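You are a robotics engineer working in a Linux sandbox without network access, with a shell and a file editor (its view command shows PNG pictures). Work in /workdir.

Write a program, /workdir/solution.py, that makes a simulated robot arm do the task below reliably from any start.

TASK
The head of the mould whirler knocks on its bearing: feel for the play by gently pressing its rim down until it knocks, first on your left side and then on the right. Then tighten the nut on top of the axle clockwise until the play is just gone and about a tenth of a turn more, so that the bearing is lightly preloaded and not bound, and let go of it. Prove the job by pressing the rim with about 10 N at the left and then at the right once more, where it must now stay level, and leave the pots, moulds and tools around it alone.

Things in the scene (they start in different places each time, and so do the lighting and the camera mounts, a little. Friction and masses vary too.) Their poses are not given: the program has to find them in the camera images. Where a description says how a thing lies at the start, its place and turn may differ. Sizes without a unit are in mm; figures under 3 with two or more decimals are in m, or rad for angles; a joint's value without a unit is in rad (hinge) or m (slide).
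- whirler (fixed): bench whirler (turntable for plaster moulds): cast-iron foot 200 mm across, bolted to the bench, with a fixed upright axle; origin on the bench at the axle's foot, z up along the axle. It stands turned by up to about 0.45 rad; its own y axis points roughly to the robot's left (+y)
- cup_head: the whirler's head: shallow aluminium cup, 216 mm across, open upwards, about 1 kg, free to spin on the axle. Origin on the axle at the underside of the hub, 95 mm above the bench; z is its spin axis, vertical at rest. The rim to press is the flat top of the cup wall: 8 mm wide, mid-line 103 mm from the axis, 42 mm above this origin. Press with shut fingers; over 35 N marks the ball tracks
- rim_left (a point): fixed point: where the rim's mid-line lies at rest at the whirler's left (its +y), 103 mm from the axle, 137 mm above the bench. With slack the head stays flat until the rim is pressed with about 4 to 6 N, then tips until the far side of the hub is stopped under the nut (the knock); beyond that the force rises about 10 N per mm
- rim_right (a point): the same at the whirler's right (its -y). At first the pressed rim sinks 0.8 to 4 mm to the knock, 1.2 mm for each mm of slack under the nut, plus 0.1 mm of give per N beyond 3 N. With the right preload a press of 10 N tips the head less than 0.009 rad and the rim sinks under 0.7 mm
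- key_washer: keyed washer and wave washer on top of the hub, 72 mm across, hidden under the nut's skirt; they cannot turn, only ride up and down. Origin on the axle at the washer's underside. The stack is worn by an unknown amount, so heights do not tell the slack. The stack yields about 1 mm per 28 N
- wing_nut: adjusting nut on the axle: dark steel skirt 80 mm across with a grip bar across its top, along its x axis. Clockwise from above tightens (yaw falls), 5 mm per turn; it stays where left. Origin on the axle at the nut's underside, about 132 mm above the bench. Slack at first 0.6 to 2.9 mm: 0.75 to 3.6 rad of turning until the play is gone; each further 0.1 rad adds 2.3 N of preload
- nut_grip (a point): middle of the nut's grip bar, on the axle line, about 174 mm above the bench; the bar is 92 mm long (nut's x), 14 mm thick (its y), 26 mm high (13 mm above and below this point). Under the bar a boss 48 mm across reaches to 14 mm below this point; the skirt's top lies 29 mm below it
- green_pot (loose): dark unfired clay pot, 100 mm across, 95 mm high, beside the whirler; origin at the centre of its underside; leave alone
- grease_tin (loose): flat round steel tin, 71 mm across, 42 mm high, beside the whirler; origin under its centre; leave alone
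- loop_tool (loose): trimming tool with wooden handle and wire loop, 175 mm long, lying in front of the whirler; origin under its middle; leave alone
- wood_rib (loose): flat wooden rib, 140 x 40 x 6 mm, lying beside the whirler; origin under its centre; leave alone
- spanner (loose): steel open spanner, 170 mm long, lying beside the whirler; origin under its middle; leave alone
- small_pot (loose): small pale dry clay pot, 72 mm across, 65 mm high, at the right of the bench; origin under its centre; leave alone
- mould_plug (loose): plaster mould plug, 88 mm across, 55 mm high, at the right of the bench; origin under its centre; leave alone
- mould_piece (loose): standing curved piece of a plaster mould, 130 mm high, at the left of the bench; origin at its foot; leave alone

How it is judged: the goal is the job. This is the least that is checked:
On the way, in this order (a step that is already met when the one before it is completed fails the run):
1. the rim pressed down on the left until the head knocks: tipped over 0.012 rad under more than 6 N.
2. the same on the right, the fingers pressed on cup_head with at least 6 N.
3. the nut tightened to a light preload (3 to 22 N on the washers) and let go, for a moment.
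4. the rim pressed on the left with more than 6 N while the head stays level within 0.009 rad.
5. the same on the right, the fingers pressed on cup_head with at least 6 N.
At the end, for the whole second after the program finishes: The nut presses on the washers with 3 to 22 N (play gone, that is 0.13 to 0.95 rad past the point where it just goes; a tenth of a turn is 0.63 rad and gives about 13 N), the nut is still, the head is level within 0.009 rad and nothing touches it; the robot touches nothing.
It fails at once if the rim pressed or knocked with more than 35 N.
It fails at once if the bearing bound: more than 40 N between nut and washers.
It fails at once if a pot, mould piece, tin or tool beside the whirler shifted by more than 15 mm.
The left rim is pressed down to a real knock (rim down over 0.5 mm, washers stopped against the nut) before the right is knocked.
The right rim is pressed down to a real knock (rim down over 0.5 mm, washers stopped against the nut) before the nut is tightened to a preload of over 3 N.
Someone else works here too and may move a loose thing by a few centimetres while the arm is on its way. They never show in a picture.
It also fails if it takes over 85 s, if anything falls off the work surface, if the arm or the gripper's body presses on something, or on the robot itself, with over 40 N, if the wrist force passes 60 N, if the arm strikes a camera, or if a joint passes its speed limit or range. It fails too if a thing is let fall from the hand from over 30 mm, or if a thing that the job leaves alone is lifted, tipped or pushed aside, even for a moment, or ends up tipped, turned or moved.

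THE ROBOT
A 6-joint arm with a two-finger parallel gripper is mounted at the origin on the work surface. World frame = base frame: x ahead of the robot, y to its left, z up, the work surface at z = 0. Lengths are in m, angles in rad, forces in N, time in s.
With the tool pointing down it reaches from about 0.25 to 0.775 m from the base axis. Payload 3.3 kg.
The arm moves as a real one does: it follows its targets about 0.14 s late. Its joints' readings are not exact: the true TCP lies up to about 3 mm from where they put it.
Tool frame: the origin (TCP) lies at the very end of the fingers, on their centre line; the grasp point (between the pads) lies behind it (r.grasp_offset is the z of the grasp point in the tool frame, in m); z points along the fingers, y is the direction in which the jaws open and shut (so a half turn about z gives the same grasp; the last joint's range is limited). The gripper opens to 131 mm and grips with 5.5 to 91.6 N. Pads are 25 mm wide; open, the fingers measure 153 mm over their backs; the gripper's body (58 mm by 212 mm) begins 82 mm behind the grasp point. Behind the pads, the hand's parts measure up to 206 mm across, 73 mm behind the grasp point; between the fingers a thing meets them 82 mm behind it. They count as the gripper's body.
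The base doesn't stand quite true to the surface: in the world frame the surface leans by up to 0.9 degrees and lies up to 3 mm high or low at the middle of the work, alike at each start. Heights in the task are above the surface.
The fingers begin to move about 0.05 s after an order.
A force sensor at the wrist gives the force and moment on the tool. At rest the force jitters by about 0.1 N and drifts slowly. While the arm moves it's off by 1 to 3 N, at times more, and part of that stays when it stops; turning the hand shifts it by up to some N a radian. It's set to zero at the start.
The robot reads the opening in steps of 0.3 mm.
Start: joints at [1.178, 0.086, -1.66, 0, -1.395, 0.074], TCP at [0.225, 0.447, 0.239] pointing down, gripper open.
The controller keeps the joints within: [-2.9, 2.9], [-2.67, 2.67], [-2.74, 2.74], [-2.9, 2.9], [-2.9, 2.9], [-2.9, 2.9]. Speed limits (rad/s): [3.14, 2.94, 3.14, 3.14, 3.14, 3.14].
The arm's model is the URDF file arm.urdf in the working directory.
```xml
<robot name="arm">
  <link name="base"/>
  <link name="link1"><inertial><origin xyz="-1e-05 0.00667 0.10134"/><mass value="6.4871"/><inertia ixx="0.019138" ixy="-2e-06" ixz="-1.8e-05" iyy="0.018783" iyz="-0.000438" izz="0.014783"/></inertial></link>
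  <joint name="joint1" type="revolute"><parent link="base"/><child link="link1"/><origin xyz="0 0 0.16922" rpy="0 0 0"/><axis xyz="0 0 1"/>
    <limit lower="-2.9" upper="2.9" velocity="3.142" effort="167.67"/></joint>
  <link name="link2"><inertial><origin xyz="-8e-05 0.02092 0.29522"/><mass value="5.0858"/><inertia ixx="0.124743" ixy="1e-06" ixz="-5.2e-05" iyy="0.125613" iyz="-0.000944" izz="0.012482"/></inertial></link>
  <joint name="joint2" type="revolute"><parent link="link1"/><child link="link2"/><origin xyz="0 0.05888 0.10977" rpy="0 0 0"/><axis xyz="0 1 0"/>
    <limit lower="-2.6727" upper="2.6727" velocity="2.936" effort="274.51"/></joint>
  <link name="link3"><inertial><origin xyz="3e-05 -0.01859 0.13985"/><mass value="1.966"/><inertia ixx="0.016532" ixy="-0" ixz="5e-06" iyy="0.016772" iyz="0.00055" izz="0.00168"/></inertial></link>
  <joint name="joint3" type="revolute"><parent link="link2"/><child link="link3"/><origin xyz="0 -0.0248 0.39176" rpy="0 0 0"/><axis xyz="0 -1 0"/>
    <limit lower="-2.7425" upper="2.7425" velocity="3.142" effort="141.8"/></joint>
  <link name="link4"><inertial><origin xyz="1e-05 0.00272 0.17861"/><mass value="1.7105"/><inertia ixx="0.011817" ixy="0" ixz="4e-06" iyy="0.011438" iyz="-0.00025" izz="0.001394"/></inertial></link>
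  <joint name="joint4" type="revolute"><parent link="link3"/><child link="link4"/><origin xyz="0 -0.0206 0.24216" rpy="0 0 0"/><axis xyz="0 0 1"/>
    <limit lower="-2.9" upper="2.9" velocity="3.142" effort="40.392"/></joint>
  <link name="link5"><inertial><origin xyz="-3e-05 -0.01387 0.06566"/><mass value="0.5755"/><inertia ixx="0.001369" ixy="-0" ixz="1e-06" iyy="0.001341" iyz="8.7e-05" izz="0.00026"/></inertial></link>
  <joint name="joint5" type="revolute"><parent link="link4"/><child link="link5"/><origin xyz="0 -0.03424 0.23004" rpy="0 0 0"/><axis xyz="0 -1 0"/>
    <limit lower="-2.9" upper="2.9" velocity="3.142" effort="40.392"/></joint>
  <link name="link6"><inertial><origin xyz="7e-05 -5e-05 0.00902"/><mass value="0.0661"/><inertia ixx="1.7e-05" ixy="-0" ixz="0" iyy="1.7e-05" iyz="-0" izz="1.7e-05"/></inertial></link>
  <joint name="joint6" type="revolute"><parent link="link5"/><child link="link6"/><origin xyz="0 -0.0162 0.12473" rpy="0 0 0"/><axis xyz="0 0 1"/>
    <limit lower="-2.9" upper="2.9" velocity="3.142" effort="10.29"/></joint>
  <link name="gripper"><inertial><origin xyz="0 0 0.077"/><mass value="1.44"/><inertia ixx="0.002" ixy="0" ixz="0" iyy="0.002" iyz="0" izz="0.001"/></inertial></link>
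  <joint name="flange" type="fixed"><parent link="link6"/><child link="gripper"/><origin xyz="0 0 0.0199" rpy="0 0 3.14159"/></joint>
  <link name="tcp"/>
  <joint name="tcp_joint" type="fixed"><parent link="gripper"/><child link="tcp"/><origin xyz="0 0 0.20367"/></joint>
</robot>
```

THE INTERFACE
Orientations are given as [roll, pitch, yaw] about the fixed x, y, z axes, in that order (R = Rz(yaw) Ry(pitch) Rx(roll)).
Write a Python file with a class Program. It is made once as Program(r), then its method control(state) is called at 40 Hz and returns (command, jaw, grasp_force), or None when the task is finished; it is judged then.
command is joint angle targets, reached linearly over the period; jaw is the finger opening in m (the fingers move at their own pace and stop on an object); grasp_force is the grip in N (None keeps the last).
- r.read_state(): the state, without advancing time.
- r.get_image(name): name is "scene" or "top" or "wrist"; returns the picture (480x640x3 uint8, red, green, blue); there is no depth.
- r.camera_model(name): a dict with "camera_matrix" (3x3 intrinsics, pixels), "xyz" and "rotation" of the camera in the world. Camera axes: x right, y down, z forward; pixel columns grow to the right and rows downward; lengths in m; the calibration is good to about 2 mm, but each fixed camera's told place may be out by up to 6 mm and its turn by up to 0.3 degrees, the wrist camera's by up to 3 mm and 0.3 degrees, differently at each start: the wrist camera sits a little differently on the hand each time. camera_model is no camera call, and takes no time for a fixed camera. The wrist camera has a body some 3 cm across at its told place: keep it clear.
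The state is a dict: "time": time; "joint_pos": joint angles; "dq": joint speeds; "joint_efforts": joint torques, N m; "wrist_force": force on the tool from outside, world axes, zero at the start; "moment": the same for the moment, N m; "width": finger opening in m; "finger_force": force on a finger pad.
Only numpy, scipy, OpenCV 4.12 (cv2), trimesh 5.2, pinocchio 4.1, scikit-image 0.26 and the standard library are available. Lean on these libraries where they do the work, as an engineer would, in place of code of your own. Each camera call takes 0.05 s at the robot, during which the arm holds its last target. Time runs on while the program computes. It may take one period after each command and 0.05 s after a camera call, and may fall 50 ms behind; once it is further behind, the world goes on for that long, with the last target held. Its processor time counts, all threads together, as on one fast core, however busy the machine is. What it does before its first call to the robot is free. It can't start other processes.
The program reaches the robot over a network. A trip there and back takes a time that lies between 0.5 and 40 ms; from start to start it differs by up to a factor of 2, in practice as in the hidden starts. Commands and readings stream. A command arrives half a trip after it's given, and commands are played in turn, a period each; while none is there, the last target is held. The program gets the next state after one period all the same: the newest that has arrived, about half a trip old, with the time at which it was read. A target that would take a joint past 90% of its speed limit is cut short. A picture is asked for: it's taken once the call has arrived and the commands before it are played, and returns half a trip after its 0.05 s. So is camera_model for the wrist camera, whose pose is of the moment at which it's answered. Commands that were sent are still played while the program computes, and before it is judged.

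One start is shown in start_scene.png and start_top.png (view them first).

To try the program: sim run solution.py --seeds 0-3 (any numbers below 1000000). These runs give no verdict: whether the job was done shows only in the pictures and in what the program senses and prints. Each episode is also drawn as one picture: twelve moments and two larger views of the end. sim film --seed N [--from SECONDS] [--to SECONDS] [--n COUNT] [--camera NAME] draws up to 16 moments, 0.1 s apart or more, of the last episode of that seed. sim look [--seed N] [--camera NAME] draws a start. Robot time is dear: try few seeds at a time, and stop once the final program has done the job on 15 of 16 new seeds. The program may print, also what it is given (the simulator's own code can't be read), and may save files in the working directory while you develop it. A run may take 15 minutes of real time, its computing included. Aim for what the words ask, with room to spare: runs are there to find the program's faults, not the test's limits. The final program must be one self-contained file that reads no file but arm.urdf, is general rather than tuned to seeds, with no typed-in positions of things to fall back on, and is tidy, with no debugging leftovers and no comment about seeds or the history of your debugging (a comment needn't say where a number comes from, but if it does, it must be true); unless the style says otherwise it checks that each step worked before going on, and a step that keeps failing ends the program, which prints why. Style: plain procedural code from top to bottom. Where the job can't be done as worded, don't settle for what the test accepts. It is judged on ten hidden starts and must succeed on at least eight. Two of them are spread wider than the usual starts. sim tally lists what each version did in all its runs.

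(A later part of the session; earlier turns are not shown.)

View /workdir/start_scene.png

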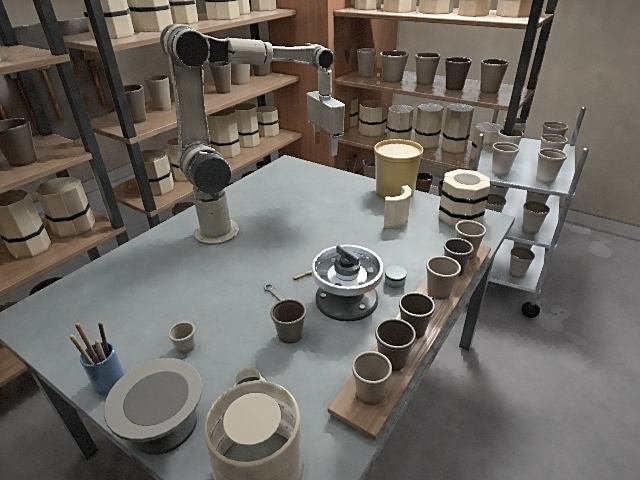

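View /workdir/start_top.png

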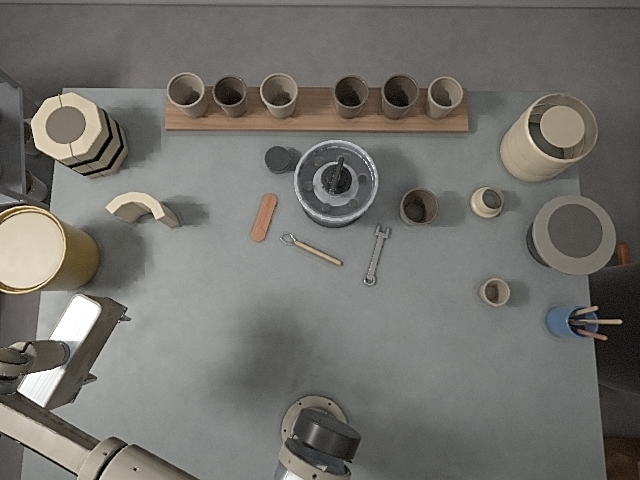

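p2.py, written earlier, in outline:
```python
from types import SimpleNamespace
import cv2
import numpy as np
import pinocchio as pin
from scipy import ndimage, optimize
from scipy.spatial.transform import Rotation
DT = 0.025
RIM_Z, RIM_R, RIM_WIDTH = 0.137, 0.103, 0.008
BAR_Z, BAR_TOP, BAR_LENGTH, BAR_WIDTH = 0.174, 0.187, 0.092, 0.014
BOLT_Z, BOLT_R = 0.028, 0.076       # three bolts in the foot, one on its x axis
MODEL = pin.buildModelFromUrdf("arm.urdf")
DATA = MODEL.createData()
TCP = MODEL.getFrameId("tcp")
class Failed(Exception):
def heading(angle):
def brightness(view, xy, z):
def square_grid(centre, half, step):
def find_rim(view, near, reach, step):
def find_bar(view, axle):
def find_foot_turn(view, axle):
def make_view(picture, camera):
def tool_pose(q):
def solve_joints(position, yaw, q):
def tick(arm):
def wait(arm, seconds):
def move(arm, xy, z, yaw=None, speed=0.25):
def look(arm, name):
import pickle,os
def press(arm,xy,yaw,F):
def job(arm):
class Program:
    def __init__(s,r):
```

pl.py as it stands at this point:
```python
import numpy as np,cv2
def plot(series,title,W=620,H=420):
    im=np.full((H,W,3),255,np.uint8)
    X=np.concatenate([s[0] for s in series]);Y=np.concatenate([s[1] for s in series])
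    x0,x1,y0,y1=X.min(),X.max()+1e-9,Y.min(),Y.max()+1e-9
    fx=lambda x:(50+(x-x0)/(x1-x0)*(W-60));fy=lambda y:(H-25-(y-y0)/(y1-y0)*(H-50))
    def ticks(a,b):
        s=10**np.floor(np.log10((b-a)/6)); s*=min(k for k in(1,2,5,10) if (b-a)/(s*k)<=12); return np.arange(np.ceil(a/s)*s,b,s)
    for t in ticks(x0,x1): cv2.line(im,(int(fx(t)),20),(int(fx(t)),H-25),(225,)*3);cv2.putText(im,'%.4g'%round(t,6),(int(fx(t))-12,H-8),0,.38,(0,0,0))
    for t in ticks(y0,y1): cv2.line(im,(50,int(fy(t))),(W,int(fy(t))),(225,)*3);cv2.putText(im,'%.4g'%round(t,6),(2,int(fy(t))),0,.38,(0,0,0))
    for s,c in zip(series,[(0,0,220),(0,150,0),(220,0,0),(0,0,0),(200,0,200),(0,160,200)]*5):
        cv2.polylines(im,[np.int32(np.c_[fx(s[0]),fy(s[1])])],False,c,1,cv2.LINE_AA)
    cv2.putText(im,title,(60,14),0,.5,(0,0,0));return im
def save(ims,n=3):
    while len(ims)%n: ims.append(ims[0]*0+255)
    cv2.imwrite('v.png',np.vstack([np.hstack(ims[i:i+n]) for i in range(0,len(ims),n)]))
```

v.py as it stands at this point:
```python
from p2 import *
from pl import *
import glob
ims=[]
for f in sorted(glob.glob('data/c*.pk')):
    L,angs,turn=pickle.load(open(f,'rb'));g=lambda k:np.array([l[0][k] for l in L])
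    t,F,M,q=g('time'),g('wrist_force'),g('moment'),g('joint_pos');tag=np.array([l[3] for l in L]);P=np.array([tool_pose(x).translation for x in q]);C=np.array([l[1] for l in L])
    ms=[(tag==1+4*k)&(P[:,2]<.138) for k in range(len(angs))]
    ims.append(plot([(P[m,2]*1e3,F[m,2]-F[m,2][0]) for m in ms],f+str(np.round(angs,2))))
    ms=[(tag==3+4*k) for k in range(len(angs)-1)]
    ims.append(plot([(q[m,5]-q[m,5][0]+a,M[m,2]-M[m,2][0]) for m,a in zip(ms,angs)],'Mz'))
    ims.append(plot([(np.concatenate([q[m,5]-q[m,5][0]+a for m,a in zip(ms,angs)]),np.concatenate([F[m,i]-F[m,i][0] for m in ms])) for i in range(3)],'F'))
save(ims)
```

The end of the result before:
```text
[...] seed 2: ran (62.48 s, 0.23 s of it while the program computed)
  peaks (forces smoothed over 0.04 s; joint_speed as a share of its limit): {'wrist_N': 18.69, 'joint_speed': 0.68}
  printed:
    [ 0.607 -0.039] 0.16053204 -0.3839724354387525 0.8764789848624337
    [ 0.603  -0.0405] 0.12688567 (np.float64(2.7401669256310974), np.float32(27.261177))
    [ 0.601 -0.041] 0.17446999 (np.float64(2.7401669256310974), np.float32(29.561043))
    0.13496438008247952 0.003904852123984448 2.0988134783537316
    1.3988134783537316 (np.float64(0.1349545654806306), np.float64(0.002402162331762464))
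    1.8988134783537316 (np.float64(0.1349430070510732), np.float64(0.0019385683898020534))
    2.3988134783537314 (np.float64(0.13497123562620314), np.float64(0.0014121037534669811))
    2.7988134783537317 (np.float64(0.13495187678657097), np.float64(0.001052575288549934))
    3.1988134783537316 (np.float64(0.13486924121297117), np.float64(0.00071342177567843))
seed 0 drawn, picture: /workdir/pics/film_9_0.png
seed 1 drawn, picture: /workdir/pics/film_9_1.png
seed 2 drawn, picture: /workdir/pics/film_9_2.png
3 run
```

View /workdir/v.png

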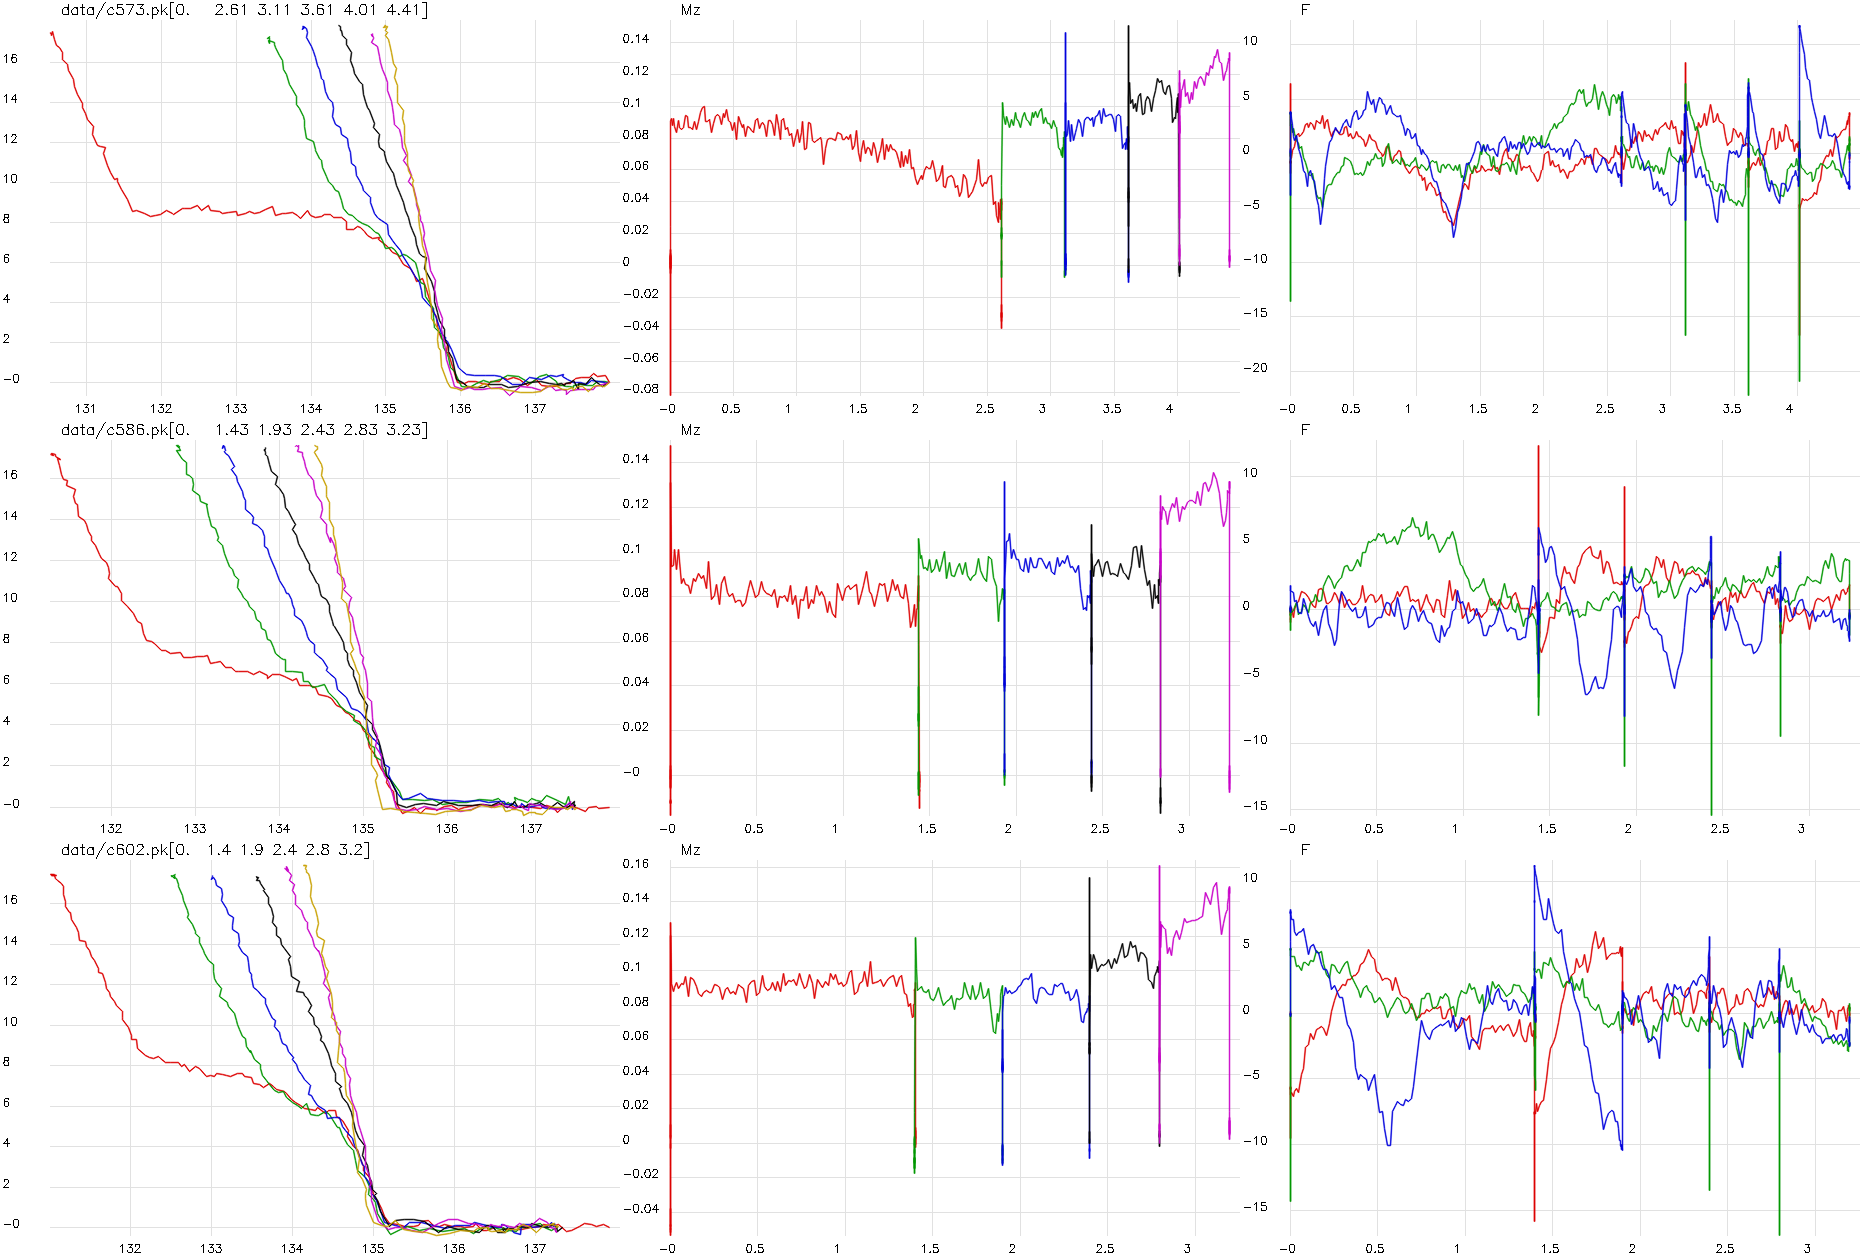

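```bash
cd /workdir; cat > v.py <<'E'
from p2 import *
from pl import *
import glob
ims=[];ims2=[]
turns={'573':.35,'586':-.45,'602':-.38}
for f in sorted(glob.glob('data/c*.pk'))+sorted(glob.glob('data/b*.pk')):
    D=pickle.load(open(f,'rb'));turn=turns[f[6:9]]
    if 'c' in f: L,angs,_=D;tags=[(1+4*k,1) for k in range(len(angs))]
    else: L=D;tags=[(1,1),(3,-1),(7,1),(9,-1)]
    g=lambda k:np.array([l[0][k] for l in L])
    t,F,M,q=g('time'),g('wrist_force'),g('moment'),g('joint_pos');tag=np.array([l[3] for l in L]);P=np.array([tool_pose(x).translation for x in q]);C=np.array([l[1] for l in L])
    S=[];S2=[];print(f)
    for k,side in tags:
        m=np.where((tag==k)&(P[:,2]<.1385))[0]; m=m[:np.argmin(C[m,2])+8]
        f0=F[m]-F[m[:12]].mean(0); z=P[m,2]*1e3; fr=f0[:,:2]@heading(turn+side*np.pi/2); ft=f0[:,:2]@heading(turn)
        fe=f0[:,2]-.5*fr
        S.append((z,fe));S2.append((z,fr))
        def at(ff,lo,hi,x):
            i=np.where(ff<lo)[0][-1]+1; j=i+np.argmax(np.r_[ff[i:],99]>hi)
            return np.polyval(np.polyfit(ff[i:j],z[i:j],1),x)
        z0=at(fe,.8,3.5,2)
        print(k,'z2 %.2f z0 %.2f sink_eff10 %.2f sink_raw13 %.2f sink_raw10 %.2f fr %.1f ft %.1f'%(z0,at(fe,.8,3.5,0),z0-at(fe,8,12,10),z0-at(f0[:,2],11,15,13),z0-at(f0[:,2],9,11,10),fr[-1],ft[-1]))
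    ims.append(plot(S,f+' Feff'));ims2.append(plot(S2,'Fr'))
save(ims[:3]+ims2[:3]+ims[3:])
E
python v.py
```

View /workdir/v.png

```text
data/c573.pk
1 z2 135.69 z0 135.98 sink_eff10 4.74 sink_raw13 4.66 sink_raw10 4.30 fr 8.1 ft -3.3
5 z2 135.68 z0 135.98 sink_eff10 1.81 sink_raw13 1.76 sink_raw10 1.40 fr 6.8 ft -4.3
9 z2 135.78 z0 136.10 sink_eff10 1.28 sink_raw13 1.43 sink_raw10 1.12 fr 4.7 ft -4.7
13 z2 135.81 z0 136.03 sink_eff10 0.81 sink_raw13 0.97 sink_raw10 0.67 fr 4.1 ft -5.0
17 z2 135.78 z0 135.85 sink_eff10 0.49 sink_raw13 0.63 sink_raw10 0.43 fr 3.3 ft -5.3
21 z2 135.70 z0 135.81 sink_eff10 0.39 sink_raw13 0.47 sink_raw10 0.34 fr 2.4 ft -6.0
data/c586.pk
1 z2 135.17 z0 135.41 sink_eff10 3.36 sink_raw13 3.38 sink_raw10 2.99 fr 5.5 ft -5.1
5 z2 135.25 z0 135.50 sink_eff10 1.73 sink_raw13 1.99 sink_raw10 1.66 fr 1.1 ft -4.5
9 z2 135.22 z0 135.49 sink_eff10 1.15 sink_raw13 1.42 sink_raw10 1.09 fr 1.0 ft -5.3
13 z2 135.24 z0 135.37 sink_eff10 0.66 sink_raw13 1.02 sink_raw10 0.71 fr -1.4 ft -4.4
17 z2 135.22 z0 135.34 sink_eff10 0.42 sink_raw13 0.62 sink_raw10 0.40 fr -1.3 ft -5.2
21 z2 135.13 z0 135.22 sink_eff10 0.34 sink_raw13 0.47 sink_raw10 0.35 fr -1.8 ft -5.3
data/c602.pk
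1 z2 134.92 z0 135.15 sink_eff10 3.34 sink_raw13 3.39 sink_raw10 3.00 fr 4.9 ft -4.9
5 z2 134.91 z0 135.16 sink_eff10 1.75 sink_raw13 1.93 sink_raw10 1.58 fr 2.8 ft -5.5
9 z2 134.95 z0 135.15 sink_eff10 1.24 sink_raw13 1.50 sink_raw10 1.17 fr 0.9 ft -5.2
13 z2 134.99 z0 135.13 sink_eff10 0.72 sink_raw13 1.02 sink_raw10 0.70 fr -0.8 ft -4.5
17 z2 134.96 z0 135.06 sink_eff10 0.43 sink_raw13 0.62 sink_raw10 0.43 fr -0.9 ft -5.2
21 z2 134.88 z0 134.97 sink_eff10 0.35 sink_raw13 0.48 sink_raw10 0.35 fr -1.7 ft -5.3
data/b573.pk
1 z2 135.72 z0 136.02 sink_eff10 4.77 sink_raw13 4.69 sink_raw10 4.29 fr 6.9 ft -3.3
3 z2 135.76 z0 136.01 sink_eff10 4.73 sink_raw13 4.76 sink_raw10 4.36 fr 5.3 ft -3.8
7 z2 135.74 z0 136.03 sink_eff10 1.32 sink_raw13 1.28 sink_raw10 0.93 fr 7.2 ft -3.6
9 z2 135.79 z0 136.04 sink_eff10 1.37 sink_raw13 1.47 sink_raw10 1.10 fr 4.2 ft -4.6
data/b586.pk
1 z2 135.19 z0 135.44 sink_eff10 3.35 sink_raw13 3.49 sink_raw10 3.13 fr 3.5 ft -3.3
3 z2 136.95 z0 137.24 sink_eff10 3.34 sink_raw13 3.26 sink_raw10 2.76 fr 7.4 ft -3.3
7 z2 135.28 z0 135.43 sink_eff10 0.81 sink_raw13 0.98 sink_raw10 0.70 fr 3.3 ft -5.6
9 z2 137.00 z0 137.21 sink_eff10 0.81 sink_raw13 0.87 sink_raw10 0.60 fr 5.2 ft -3.5
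```

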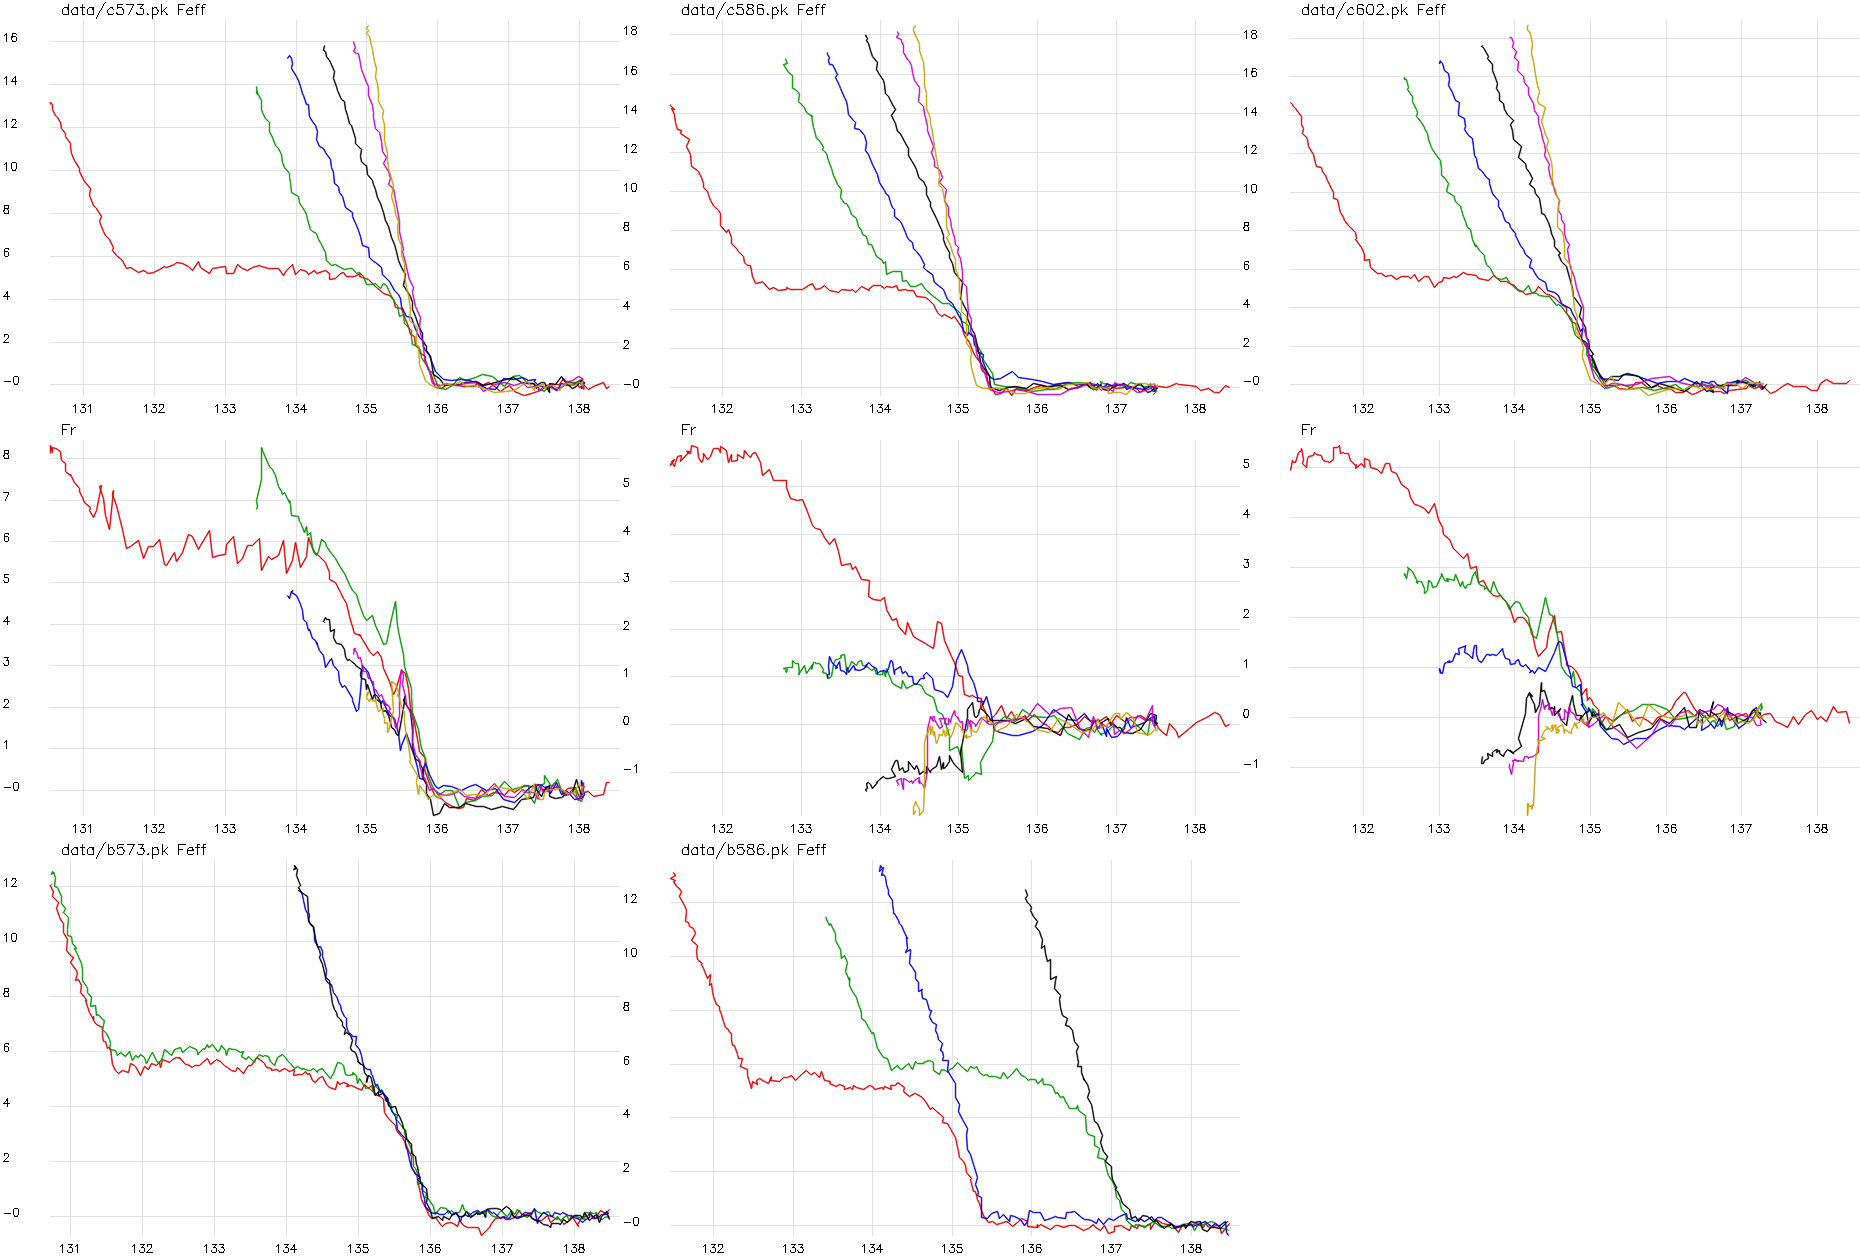

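```bash
cd /workdir; cat > solution.py <<'E'
"""Feel the play of the mould whirler's bearing, take it out with the nut, and prove the job.

Every step that moves the arm is a generator yielding one command per control period;
`do_job` at the bottom lists the steps in order. Units are m, rad, N and s.
"""
from types import SimpleNamespace

import cv2
import numpy as np
import pinocchio as pin
from scipy import ndimage
from scipy.spatial.transform import Rotation

# The whirler.
RIM_Z, RIM_R, RIM_WIDTH = 0.137, 0.103, 0.008
BAR_TOP, BAR_LENGTH, BAR_WIDTH = 0.187, 0.092, 0.014
BOLT_Z, BOLT_R = 0.028, 0.076   # three bolt heads in the foot, one on its x axis
THREAD = 0.005 / (2 * np.pi)    # the nut's descent per rad

# How the rim yields, as this arm measures it.
GAUGE_FORCE = 10.0              # the rim's sink is read at this tipping force
SINK_PER_RAD = 0.0011           # sink per rad of play at the nut
SINK_NO_PLAY = 0.00085          # sink with the play just gone
SINK_LEVEL = 0.0007             # a preloaded head sinks less than this
DRAG_LEVER = 0.5                # tipping effect of radial friction against that of the downward force

# The job.
LEFT, RIGHT = 1, -1
SIDE_NAME = {LEFT: "left", RIGHT: "right"}
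KNOCK_FORCE = 12.0              # tipping force safely beyond the knock
PROOF_FORCE = 9.5               # the arm's lag adds about 1 N
PRELOAD_TURN = 0.6              # about a tenth of a turn
PLAY_KEPT = 0.2                 # play left for a second measurement before the last turn

# The arm.
DT = 0.025
LOOK_Z, TRAVEL_Z = 0.29, 0.215
PRESS_SPEED, TURN_SPEED = 0.003, 0.7
WRIST_RANGE = 2.8
JAW_OPEN, JAW_CLEAR, GRIP_FORCE = 0.13, 0.045, 20.0
MAX_PRESS, MAX_FORCE = 22.0, 32.0
MIN_RIM_CONTRAST, MIN_BAR_CONTRAST, MIN_BOLT_CONTRAST = 0.05, 6.0, 0.2

MODEL = pin.buildModelFromUrdf("arm.urdf")
DATA = MODEL.createData()
TCP = MODEL.getFrameId("tcp")


class Failed(Exception):
    """A step did not work; the message says why."""


# ---------------------------------------------------------------- vision

def heading(angle):
    return np.stack([np.cos(angle), np.sin(angle)], axis=-1)


def look(arm, name):
    """Take a picture; return its log brightness together with the camera's model."""
    grey = cv2.cvtColor(arm.robot.get_image(name), cv2.COLOR_RGB2GRAY).astype(np.float32)
    camera = arm.robot.camera_model(name)
    return SimpleNamespace(image=np.log(grey + 10), matrix=camera["camera_matrix"], xyz=camera["xyz"],
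                           rotation=Rotation.from_euler("xyz", camera["rotation"]).as_matrix())


def brightness(view, xy, z):
    """What a view shows at a grid of points xy in the plane at height z."""
    points = np.dstack([xy, np.full(xy.shape[:2], z)])
    rays = (points - view.xyz) @ view.rotation @ view.matrix.T
    pixels = (rays[..., :2] / rays[..., 2:]).astype(np.float32)
    return cv2.remap(view.image, pixels, None, cv2.INTER_LINEAR, borderMode=cv2.BORDER_REPLICATE)


def find_rim(view, near, reach, step):
    """Centre and contrast of the rim's thin bright ring, sought within `reach` of `near`."""
    border = round((RIM_R + 2 * RIM_WIDTH) / step)
    half = round(reach / step)
    ticks = step * np.arange(-half - border, half + border + 1)
    grid = near + np.dstack(np.meshgrid(ticks, ticks, indexing="ij"))
    plan = brightness(view, grid, RIM_Z)
    votes = []
    for way in heading(np.linspace(0, 2 * np.pi, 60, endpoint=False)):
        shifted = []
        for radius in (RIM_R - RIM_WIDTH, RIM_R, RIM_R + RIM_WIDTH):
            row, col = border + np.round(radius * way / step).astype(int)
            shifted.append(plan[row:row + 2 * half + 1, col:col + 2 * half + 1])
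        inside, rim, outside = shifted
        votes.append(np.clip(rim - np.maximum(inside, outside), -0.2, 0.2))
    score = ndimage.gaussian_filter(np.mean(votes, axis=0), 1.0)
    row, col = np.unravel_index(score.argmax(), score.shape)
    return grid[border + row, border + col], score.max()


def find_bar(view, axle):
    """Direction of the grip bar's long edges (modulo pi), and how far it stands out from the others."""
    angles = np.radians(np.arange(180))
    along, across = np.meshgrid(np.linspace(-0.45, 0.45, 60) * BAR_LENGTH,
                                np.linspace(-1.2, 1.2, 60) * BAR_WIDTH, indexing="ij")
    score = []
    for angle in angles:
        xy = axle + along[..., None] * heading(angle) + across[..., None] * heading(angle + np.pi / 2)
        slope = np.clip(np.diff(brightness(view, xy, BAR_TOP), axis=1), -0.1, 0.1)
        score.append(np.sum(slope.mean(axis=0) ** 2))
    score = ndimage.gaussian_filter1d(score, 1.5, mode="wrap")
    return angles[score.argmax()], score.max() / np.median(score)


def find_foot_turn(view, axle):
    """The whirler's turn on the bench from the bright bolt heads in its foot, and their contrast."""
    centre, _ = find_rim(view, axle, 0.04, 0.001)       # cancels this camera's mounting error
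    turns = np.radians(np.arange(-40, 41))
    radii = BOLT_R + np.linspace(-0.008, 0.008, 9)
    around = heading(np.linspace(0, 2 * np.pi, 12, endpoint=False))
    score = np.zeros(len(turns))
    for bolt in np.radians([0, 120, 240]):
        if heading(bolt) @ (view.xyz[:2] - centre) < 0:  # hidden behind the head
            continue
        spots = (centre + radii[:, None, None] * heading(turns + bolt)).reshape(-1, 1, 2)
        head = brightness(view, spots + 0.004 * around, BOLT_Z).mean(axis=1)
        foot = np.percentile(brightness(view, spots + 0.015 * around, BOLT_Z), 80, axis=1)
        score += np.clip(head - foot, 0, 0.5).reshape(len(radii), -1).max(axis=0)
    score = ndimage.gaussian_filter1d(score, 2.0)
    return turns[score.argmax()], score.max()


# ---------------------------------------------------------------- motion

def tool_pose(q):
    pin.framesForwardKinematics(MODEL, DATA, q)
    return DATA.oMf[TCP].copy()


def solve_joints(position, yaw, q):
    """Joint angles near q that put the TCP at `position`, pointing down and turned by `yaw`."""
    rotation = Rotation.from_euler("xyz", [np.pi, 0, yaw]).as_matrix()
    for _ in range(20):
        pose = tool_pose(q)
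        error = np.r_[position - pose.translation, pin.log3(rotation @ pose.rotation.T)]
        if np.abs(error).max() < 1e-7:
            return q
        jacobian = pin.computeFrameJacobian(MODEL, DATA, q, TCP, pin.LOCAL_WORLD_ALIGNED)
        q = q + np.linalg.solve(jacobian, error)
    raise Failed(f"the arm cannot reach {np.round(position, 3)}")


def tool_height(arm):
    """Measured height of the TCP; joint friction holds it off its target by millimetres."""
    return tool_pose(arm.state["joint_pos"]).translation[2]


def tick(arm):
    """Send the arm's present target for one period."""
    arm.q = solve_joints(arm.position, arm.yaw, arm.q)
    yield arm.q, arm.jaw, GRIP_FORCE
    if np.linalg.norm(arm.state["wrist_force"]) > arm.force_limit:
        raise Failed(f"the hand met more than {arm.force_limit:.0f} N at {np.round(arm.position, 3)}")


def wait(arm, seconds):
    """Hold the target; return the mean wrist force meanwhile."""
    forces = []
    for _ in range(round(seconds / DT)):
        yield from tick(arm)
        forces.append(arm.state["wrist_force"])
    return np.mean(forces, axis=0)


def move(arm, xy, z, yaw=None, speed=0.3):
    """Go smoothly along a straight line, at a mean speed below `speed`."""
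    start, shift = arm.position, np.r_[xy, z] - arm.position
    start_yaw, turn = arm.yaw, 0.0 if yaw is None else yaw - arm.yaw
    seconds = 0.3 + max(np.linalg.norm(shift) / speed, abs(turn) / 1.5)
    for phase in np.linspace(0, np.pi, round(seconds / DT) + 1)[1:]:
        share = (1 - np.cos(phase)) / 2
        arm.position, arm.yaw = start + share * shift, start_yaw + share * turn
        yield from tick(arm)


def rise(arm):
    yield from move(arm, arm.position[:2], max(arm.position[2], TRAVEL_Z), speed=0.2)


def choose_yaw(arm, xy, direction, clockwise=0.0):
    """Nearest hand yaw along `direction` with room to turn `clockwise`, else the one with most room.

    Returns the yaw and the room.
    """
    middle = solve_joints(np.r_[xy, TRAVEL_Z], 0.0, np.r_[arm.q[:5], 0.0])[5]
    yaws = direction % np.pi + np.pi * np.arange(-2, 2)
    yaws = yaws[np.abs(yaws - middle) < WRIST_RANGE]
    lowest = middle - WRIST_RANGE
    roomy = yaws[yaws - clockwise >= lowest]
    yaw = roomy[np.abs(roomy - arm.yaw).argmin()] if len(roomy) else yaws.max()
    return yaw, yaw - lowest


# ---------------------------------------------------------------- steps

def locate_whirler(arm):
    """Find the axle, the turn of the foot and the direction of the nut's bar."""
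    for _ in range(3):
        rough, contrast = find_rim(look(arm, "top"), np.array([0.45, 0.0]), 0.45, 0.002)
        if contrast > MIN_RIM_CONTRAST:
            break
    else:
        raise Failed("the top camera shows no whirler within reach")

    turn, contrast = find_foot_turn(look(arm, "scene"), rough)
    if contrast < MIN_BOLT_CONTRAST:
        print("The foot's bolts do not show: pressing at the robot's own left and right.")
        turn = 0.0

    # The mean of two views half a turn apart is free of the wrist camera's mounting error.
    for first_yaw in (np.pi / 2, -np.pi / 3):
        centres, bars = [], []
        for yaw in (first_yaw, first_yaw - np.copysign(np.pi, first_yaw)):
            yield from move(arm, rough, LOOK_Z, yaw)
            yield from wait(arm, 0.3)
            view = look(arm, "wrist")
            centre, rim_contrast = find_rim(view, rough, 0.035, 0.0005)
            bar, bar_contrast = find_bar(view, centre)
            if rim_contrast > MIN_RIM_CONTRAST and bar_contrast > MIN_BAR_CONTRAST:
                centres.append(centre)
                bars.append(np.exp(2j * bar))
        if (len(centres) == 2 and np.linalg.norm(centres[0] - centres[1]) < 0.015
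                and abs(bars[0] - bars[1]) < 0.2):
            return SimpleNamespace(axle=np.mean(centres, axis=0), turn=turn,
                                   bar=np.angle(sum(bars)) / 2, rim_z={})
    raise Failed("the wrist camera gives no two agreeing views of the rim and the nut")


def height_at(force, heights, forces, low, high):
    """Height at `force` on a line fitted to the last rise of a press from `low` to `high` N."""
    start = np.flatnonzero(forces < low)[-1] + 1
    rising = start + np.flatnonzero(forces[start:] < high)
    if len(rising) < 3:
        raise Failed("the force on the rim rose too abruptly to measure its sink")
    return np.polyval(np.polyfit(forces[rising], heights[rising], 1), force)


def press_rim(arm, whirler, side, force, drag_lever):
    """Press one side of the rim with shut fingers until the force is reached, hold, and lift off.

    The force is the downward one less `drag_lever` times the fingers' radial friction, which
    holds the tipping head back. Returns the rim's sink and that force, from the first touch on.
    """
    outward = side * heading(whirler.turn + np.pi / 2)
    xy = whirler.axle + RIM_R * outward
    weights = np.r_[-drag_lever * outward, 1.0]
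    if side in whirler.rim_z:
        start_z = whirler.rim_z[side] + 0.003
    elif -side in whirler.rim_z:
        start_z = whirler.rim_z[-side] + 0.007
    else:
        start_z = RIM_Z + 0.012

    arm.jaw = 0.0
    yield from move(arm, xy, TRAVEL_Z, choose_yaw(arm, xy, whirler.turn + np.pi / 2)[0])
    yield from move(arm, xy, start_z, speed=0.12)
    yield from wait(arm, 0.2)
    zero = yield from wait(arm, 0.15)

    heights, forces = [], []
    held = 0.0
    while held < 0.5:
        load = arm.state["wrist_force"] - zero
        heights.append(tool_height(arm))
        forces.append(load @ weights)
        if held or forces[-1] > force:
            held += DT
        elif load[2] > MAX_PRESS:
            raise Failed(f"the fingers jammed on the {SIDE_NAME[side]} rim")
        elif arm.position[2] < RIM_Z - 0.018:
            raise Failed(f"the fingers felt no firm rim at the {SIDE_NAME[side]}")
        else:
            arm.position = arm.position - [0, 0, PRESS_SPEED * DT]
        yield from tick(arm)
    yield from rise(arm)

    # The sensor drifts as the arm moves, so it is zeroed again just before the touch.
    heights, forces = np.array(heights), np.array(forces)
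    touch = np.flatnonzero(forces < 2.0)[-1]
    free = max(touch - 8, 1)
    forces -= np.median(forces[max(free - 12, 0):free])
    whirler.rim_z[side] = height_at(0.0, heights, forces, 0.8, 4.0)
    return whirler.rim_z[side] - heights, forces


def feel_play(arm, whirler, side):
    """Press the rim beyond its knock; return the play as an angle of the nut."""
    sinks, forces = yield from press_rim(arm, whirler, side, KNOCK_FORCE, DRAG_LEVER)
    sink = height_at(GAUGE_FORCE, sinks, forces, GAUGE_FORCE - 2, GAUGE_FORCE + 2)
    play = (sink - SINK_NO_PLAY) / SINK_PER_RAD
    print(f"{SIDE_NAME[side]}: sinks {1e3 * sink:.2f} mm, play {play:.2f} rad")
    return play


def stays_level(arm, whirler, side):
    """Press the rim with about 10 N; tell whether the head stayed level."""
    sinks, forces = yield from press_rim(arm, whirler, side, PROOF_FORCE, 0.0)
    sink, force = sinks[-8:].mean(), forces[-8:].mean()
    print(f"proof {SIDE_NAME[side]}: sinks {1e3 * sink:.2f} mm under {force:.1f} N")
    return sink * GAUGE_FORCE / force < SINK_LEVEL


def holds_bar(arm):
    return abs(arm.state["width"] - BAR_WIDTH) < 0.002 and arm.state["finger_force"] > GRIP_FORCE / 2


def grip_bar(arm, whirler, yaw):
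    """Close the fingers on the nut's bar; return the wrist force of the free hand there."""
    grip_z = np.mean(list(whirler.rim_z.values())) + BAR_TOP - RIM_Z - 0.018
    arm.jaw = JAW_CLEAR
    yield from move(arm, whirler.axle, TRAVEL_Z, yaw)
    yield from move(arm, whirler.axle, grip_z, speed=0.1)
    for _ in range(2):
        yield from wait(arm, 0.15)
        zero = yield from wait(arm, 0.1)
        for arm.jaw in np.linspace(2 * BAR_WIDTH, BAR_WIDTH / 2, 20):
            yield from tick(arm)
        yield from wait(arm, 0.25)
        if holds_bar(arm):
            return zero
        arm.jaw = JAW_CLEAR
        yield from wait(arm, 0.3)
    raise Failed("the fingers did not close on the nut's bar")


def tighten(arm, whirler, angle):
    """Turn the nut clockwise by `angle`, taking a new grip when the wrist runs out, and let go."""
    while angle > 0.02:
        yaw, room = choose_yaw(arm, whirler.axle, whirler.bar, angle)
        stroke = min(angle, room)
        zero = yield from grip_bar(arm, whirler, yaw)
        steps = int(np.ceil(stroke / TURN_SPEED / DT))
        for _ in range(steps):
            # The hand follows the thread down and gives way to the axle's push.
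            give = np.clip(0.0003 * (arm.state["wrist_force"] - zero), -0.005, 0.005) * DT
            arm.position = arm.position + give - [0, 0, THREAD * stroke / steps]
            arm.yaw -= stroke / steps
            yield from tick(arm)
            if not holds_bar(arm):
                raise Failed("the nut's bar slipped in the fingers")
        yield from wait(arm, 0.35)
        arm.jaw = JAW_CLEAR
        yield from wait(arm, 0.4)
        if arm.state["width"] < 2 * BAR_WIDTH:
            raise Failed("the fingers did not let go of the nut")
        yield from rise(arm)
        whirler.bar -= stroke
        angle -= stroke
        print(f"nut turned {stroke:.2f} rad")


def do_job(arm):
    whirler = yield from locate_whirler(arm)
    print(f"axle at {np.round(whirler.axle, 4)}, foot turned {whirler.turn:.2f}, bar at {whirler.bar:.2f}")

    # Feel for the knock at the left, then at the right; the two must tell the same play.
    for _ in range(2):
        left = yield from feel_play(arm, whirler, LEFT)
        right = yield from feel_play(arm, whirler, RIGHT)
        if min(left, right) > PLAY_KEPT and abs(left - right) < 0.5:
            break
    else:
        raise Failed("the two sides of the rim show no knock, or not the same one")
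    play = (left + right) / 2

    # Take out most of the play, and feel what is left of it.
    for _ in range(2):
        yield from tighten(arm, whirler, play - PLAY_KEPT)
        play = yield from feel_play(arm, whirler, LEFT)
        if play < PLAY_KEPT + 0.4:
            break
    else:
        raise Failed("turning the nut does not take out the play")

    # Take out the rest, add the preload and prove it; a head that still tips gets a little more.
    for angle in (play + PRELOAD_TURN, PRELOAD_TURN / 2):
        yield from tighten(arm, whirler, angle)
        if (yield from stays_level(arm, whirler, LEFT)) and (yield from stays_level(arm, whirler, RIGHT)):
            print("Done: the play is gone and the head stays level.")
            return
    raise Failed("the head still tips after tightening")


def run(arm):
    """Do the job, or say why not, and end clear of the whirler."""
    try:
        yield from do_job(arm)
    except Failed as reason:
        print(f"Stopped: {reason}.")
        arm.force_limit = np.inf
        arm.position = tool_pose(arm.q).translation
        if arm.jaw > 0:
            arm.jaw = JAW_CLEAR
            yield from wait(arm, 0.3)
        yield from rise(arm)
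    yield from wait(arm, 0.3)


class Program:
    def __init__(self, r):
        state = r.read_state()
        pose = tool_pose(state["joint_pos"])
        self.arm = SimpleNamespace(robot=r, state=state, q=state["joint_pos"], position=pose.translation,
                                   yaw=np.arctan2(pose.rotation[1, 0], pose.rotation[0, 0]),
                                   jaw=JAW_OPEN, force_limit=MAX_FORCE)
        self.commands = run(self.arm)

    def control(self, state):
        self.arm.state = state
        return next(self.commands, None)
E
cat > dbg_tail.py <<'E'

import pickle
_P=Program
def _wrap(f):
    def g(*a):
        r=f(*a); print('   ',f.__name__,np.round(r[0],4),round(float(r[1]),3)); return r
    return g
find_rim,find_bar,find_foot_turn=map(_wrap,(find_rim,find_bar,find_foot_turn))
class Program(_P):
    log=None
    def control(s,st):
        if s.log is None: s.log=[]
        s.log.append((st,s.arm.position.copy(),s.arm.yaw))
        c=_P.control(s,st)
        if c is None: pickle.dump(s.log,open('data/d%d_%d.pk'%tuple(s.arm.position[:2]*1e3),'wb'))
        return c
E
cat solution.py dbg_tail.py > dbg.py; sim run dbg.py --seeds 3-6
```

```text
seed 3: ran (60.25 s, 0.3 s of it while the program computed)
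  peaks (forces smoothed over 0.04 s; joint_speed as a share of its limit): {'wrist_N': 18.89, 'joint_speed': 0.65}
  printed:
        find_rim [0.546 0.022] 0.135
        find_rim [0.549 0.019] 0.142
        find_foot_turn 0.0524 0.6
        find_rim [0.547  0.0265] 0.123
        find_bar 0.0 16.19
        find_rim [0.547 0.022] 0.127
        find_bar 0.0 20.908
    axle at [0.547  0.0242], foot turned 0.05, bar at 0.00
    left: sinks 4.23 mm, play 3.08 rad
    right: sinks 4.24 mm, play 3.08 rad
    nut turned 2.69 rad
    nut turned 0.19 rad
    left: sinks 0.96 mm, play 0.10 rad
    nut turned 0.70 rad
    proof left: sinks 0.58 mm under 12.0 N
    proof right: sinks 0.60 mm under 11.8 N
    Done: the play is gone and the head stays level.
seed 4: ran (54.85 s, 0.27 s of it while the program computed)
  peaks (forces smoothed over 0.04 s; joint_speed as a share of its limit): {'wrist_N': 20.55, 'joint_speed': 0.65}
  printed:
        find_rim [ 0.516 -0.006] 0.158
        find_rim [ 0.515 -0.002] 0.136
        find_foot_turn -0.4014 0.536
        find_rim [ 0.5235 -0.006 ] 0.127
        find_bar 2.7053 20.3
        find_rim [ 0.523 -0.009] 0.143
        find_bar 2.7053 24.612
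    axle at [ 0.5232 -0.0075], foot turned -0.40, bar at -0.44
    left: sinks 3.67 mm, play 2.57 rad
    right: sinks 3.71 mm, play 2.60 rad
    nut turned 2.38 rad
    left: sinks 0.91 mm, play 0.06 rad
    nut turned 0.66 rad
    proof left: sinks 0.58 mm under 11.1 N
    proof right: sinks 0.67 mm under 11.8 N
    Done: the play is gone and the head stays level.
seed 5: ran (50.23 s, 0.33 s of it while the program computed)
  peaks (forces smoothed over 0.04 s; joint_speed as a share of its limit): {'wrist_N': 19.95, 'joint_speed': 0.65}
  printed:
        find_rim [0.516 0.02 ] 0.154
        find_rim [0.52  0.014] 0.103
        find_foot_turn -0.2269 0.858
        find_rim [0.521 0.022] 0.131
        find_bar 3.002 26.869
        find_rim [0.5185 0.014 ] 0.141
        find_bar 3.002 12.076
    axle at [0.5197 0.018 ], foot turned -0.23, bar at -0.14
    left: sinks 2.94 mm, play 1.90 rad
    right: sinks 2.94 mm, play 1.90 rad
    nut turned 1.70 rad
    left: sinks 0.87 mm, play 0.01 rad
    nut turned 0.61 rad
    proof left: sinks 0.59 mm under 11.1 N
    proof right: sinks 0.61 mm under 11.4 N
    Done: the play is gone and the head stays level.
seed 6: ran (50.93 s, 0.27 s of it while the program computed)
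  peaks (forces smoothed over 0.04 s; joint_speed as a share of its limit): {'wrist_N': 18.17, 'joint_speed': 0.65}
  printed:
        find_rim [ 0.644 -0.136] 0.167
        find_rim [ 0.646 -0.138] 0.195
        find_foot_turn -0.1047 0.985
        find_rim [ 0.646 -0.137] 0.167
        find_bar 3.1067 20.858
        find_rim [ 0.6465 -0.14  ] 0.196
        find_bar 3.1067 18.841
    axle at [ 0.6462 -0.1385], foot turned -0.10, bar at -0.03
    left: sinks 2.52 mm, play 1.52 rad
    right: sinks 2.56 mm, play 1.56 rad
    nut turned 1.34 rad
    left: sinks 0.91 mm, play 0.06 rad
    nut turned 0.66 rad
    proof left: sinks 0.51 mm under 10.9 N
    proof right: sinks 0.61 mm under 11.2 N
    Done: the play is gone and the head stays level.
seed 3 drawn, picture: /workdir/pics/film_13_3.png
seed 4 drawn, picture: /workdir/pics/film_13_4.png
seed 5 drawn, picture: /workdir/pics/film_13_5.png
seed 6 drawn, picture: /workdir/pics/film_13_6.png
4 run
```

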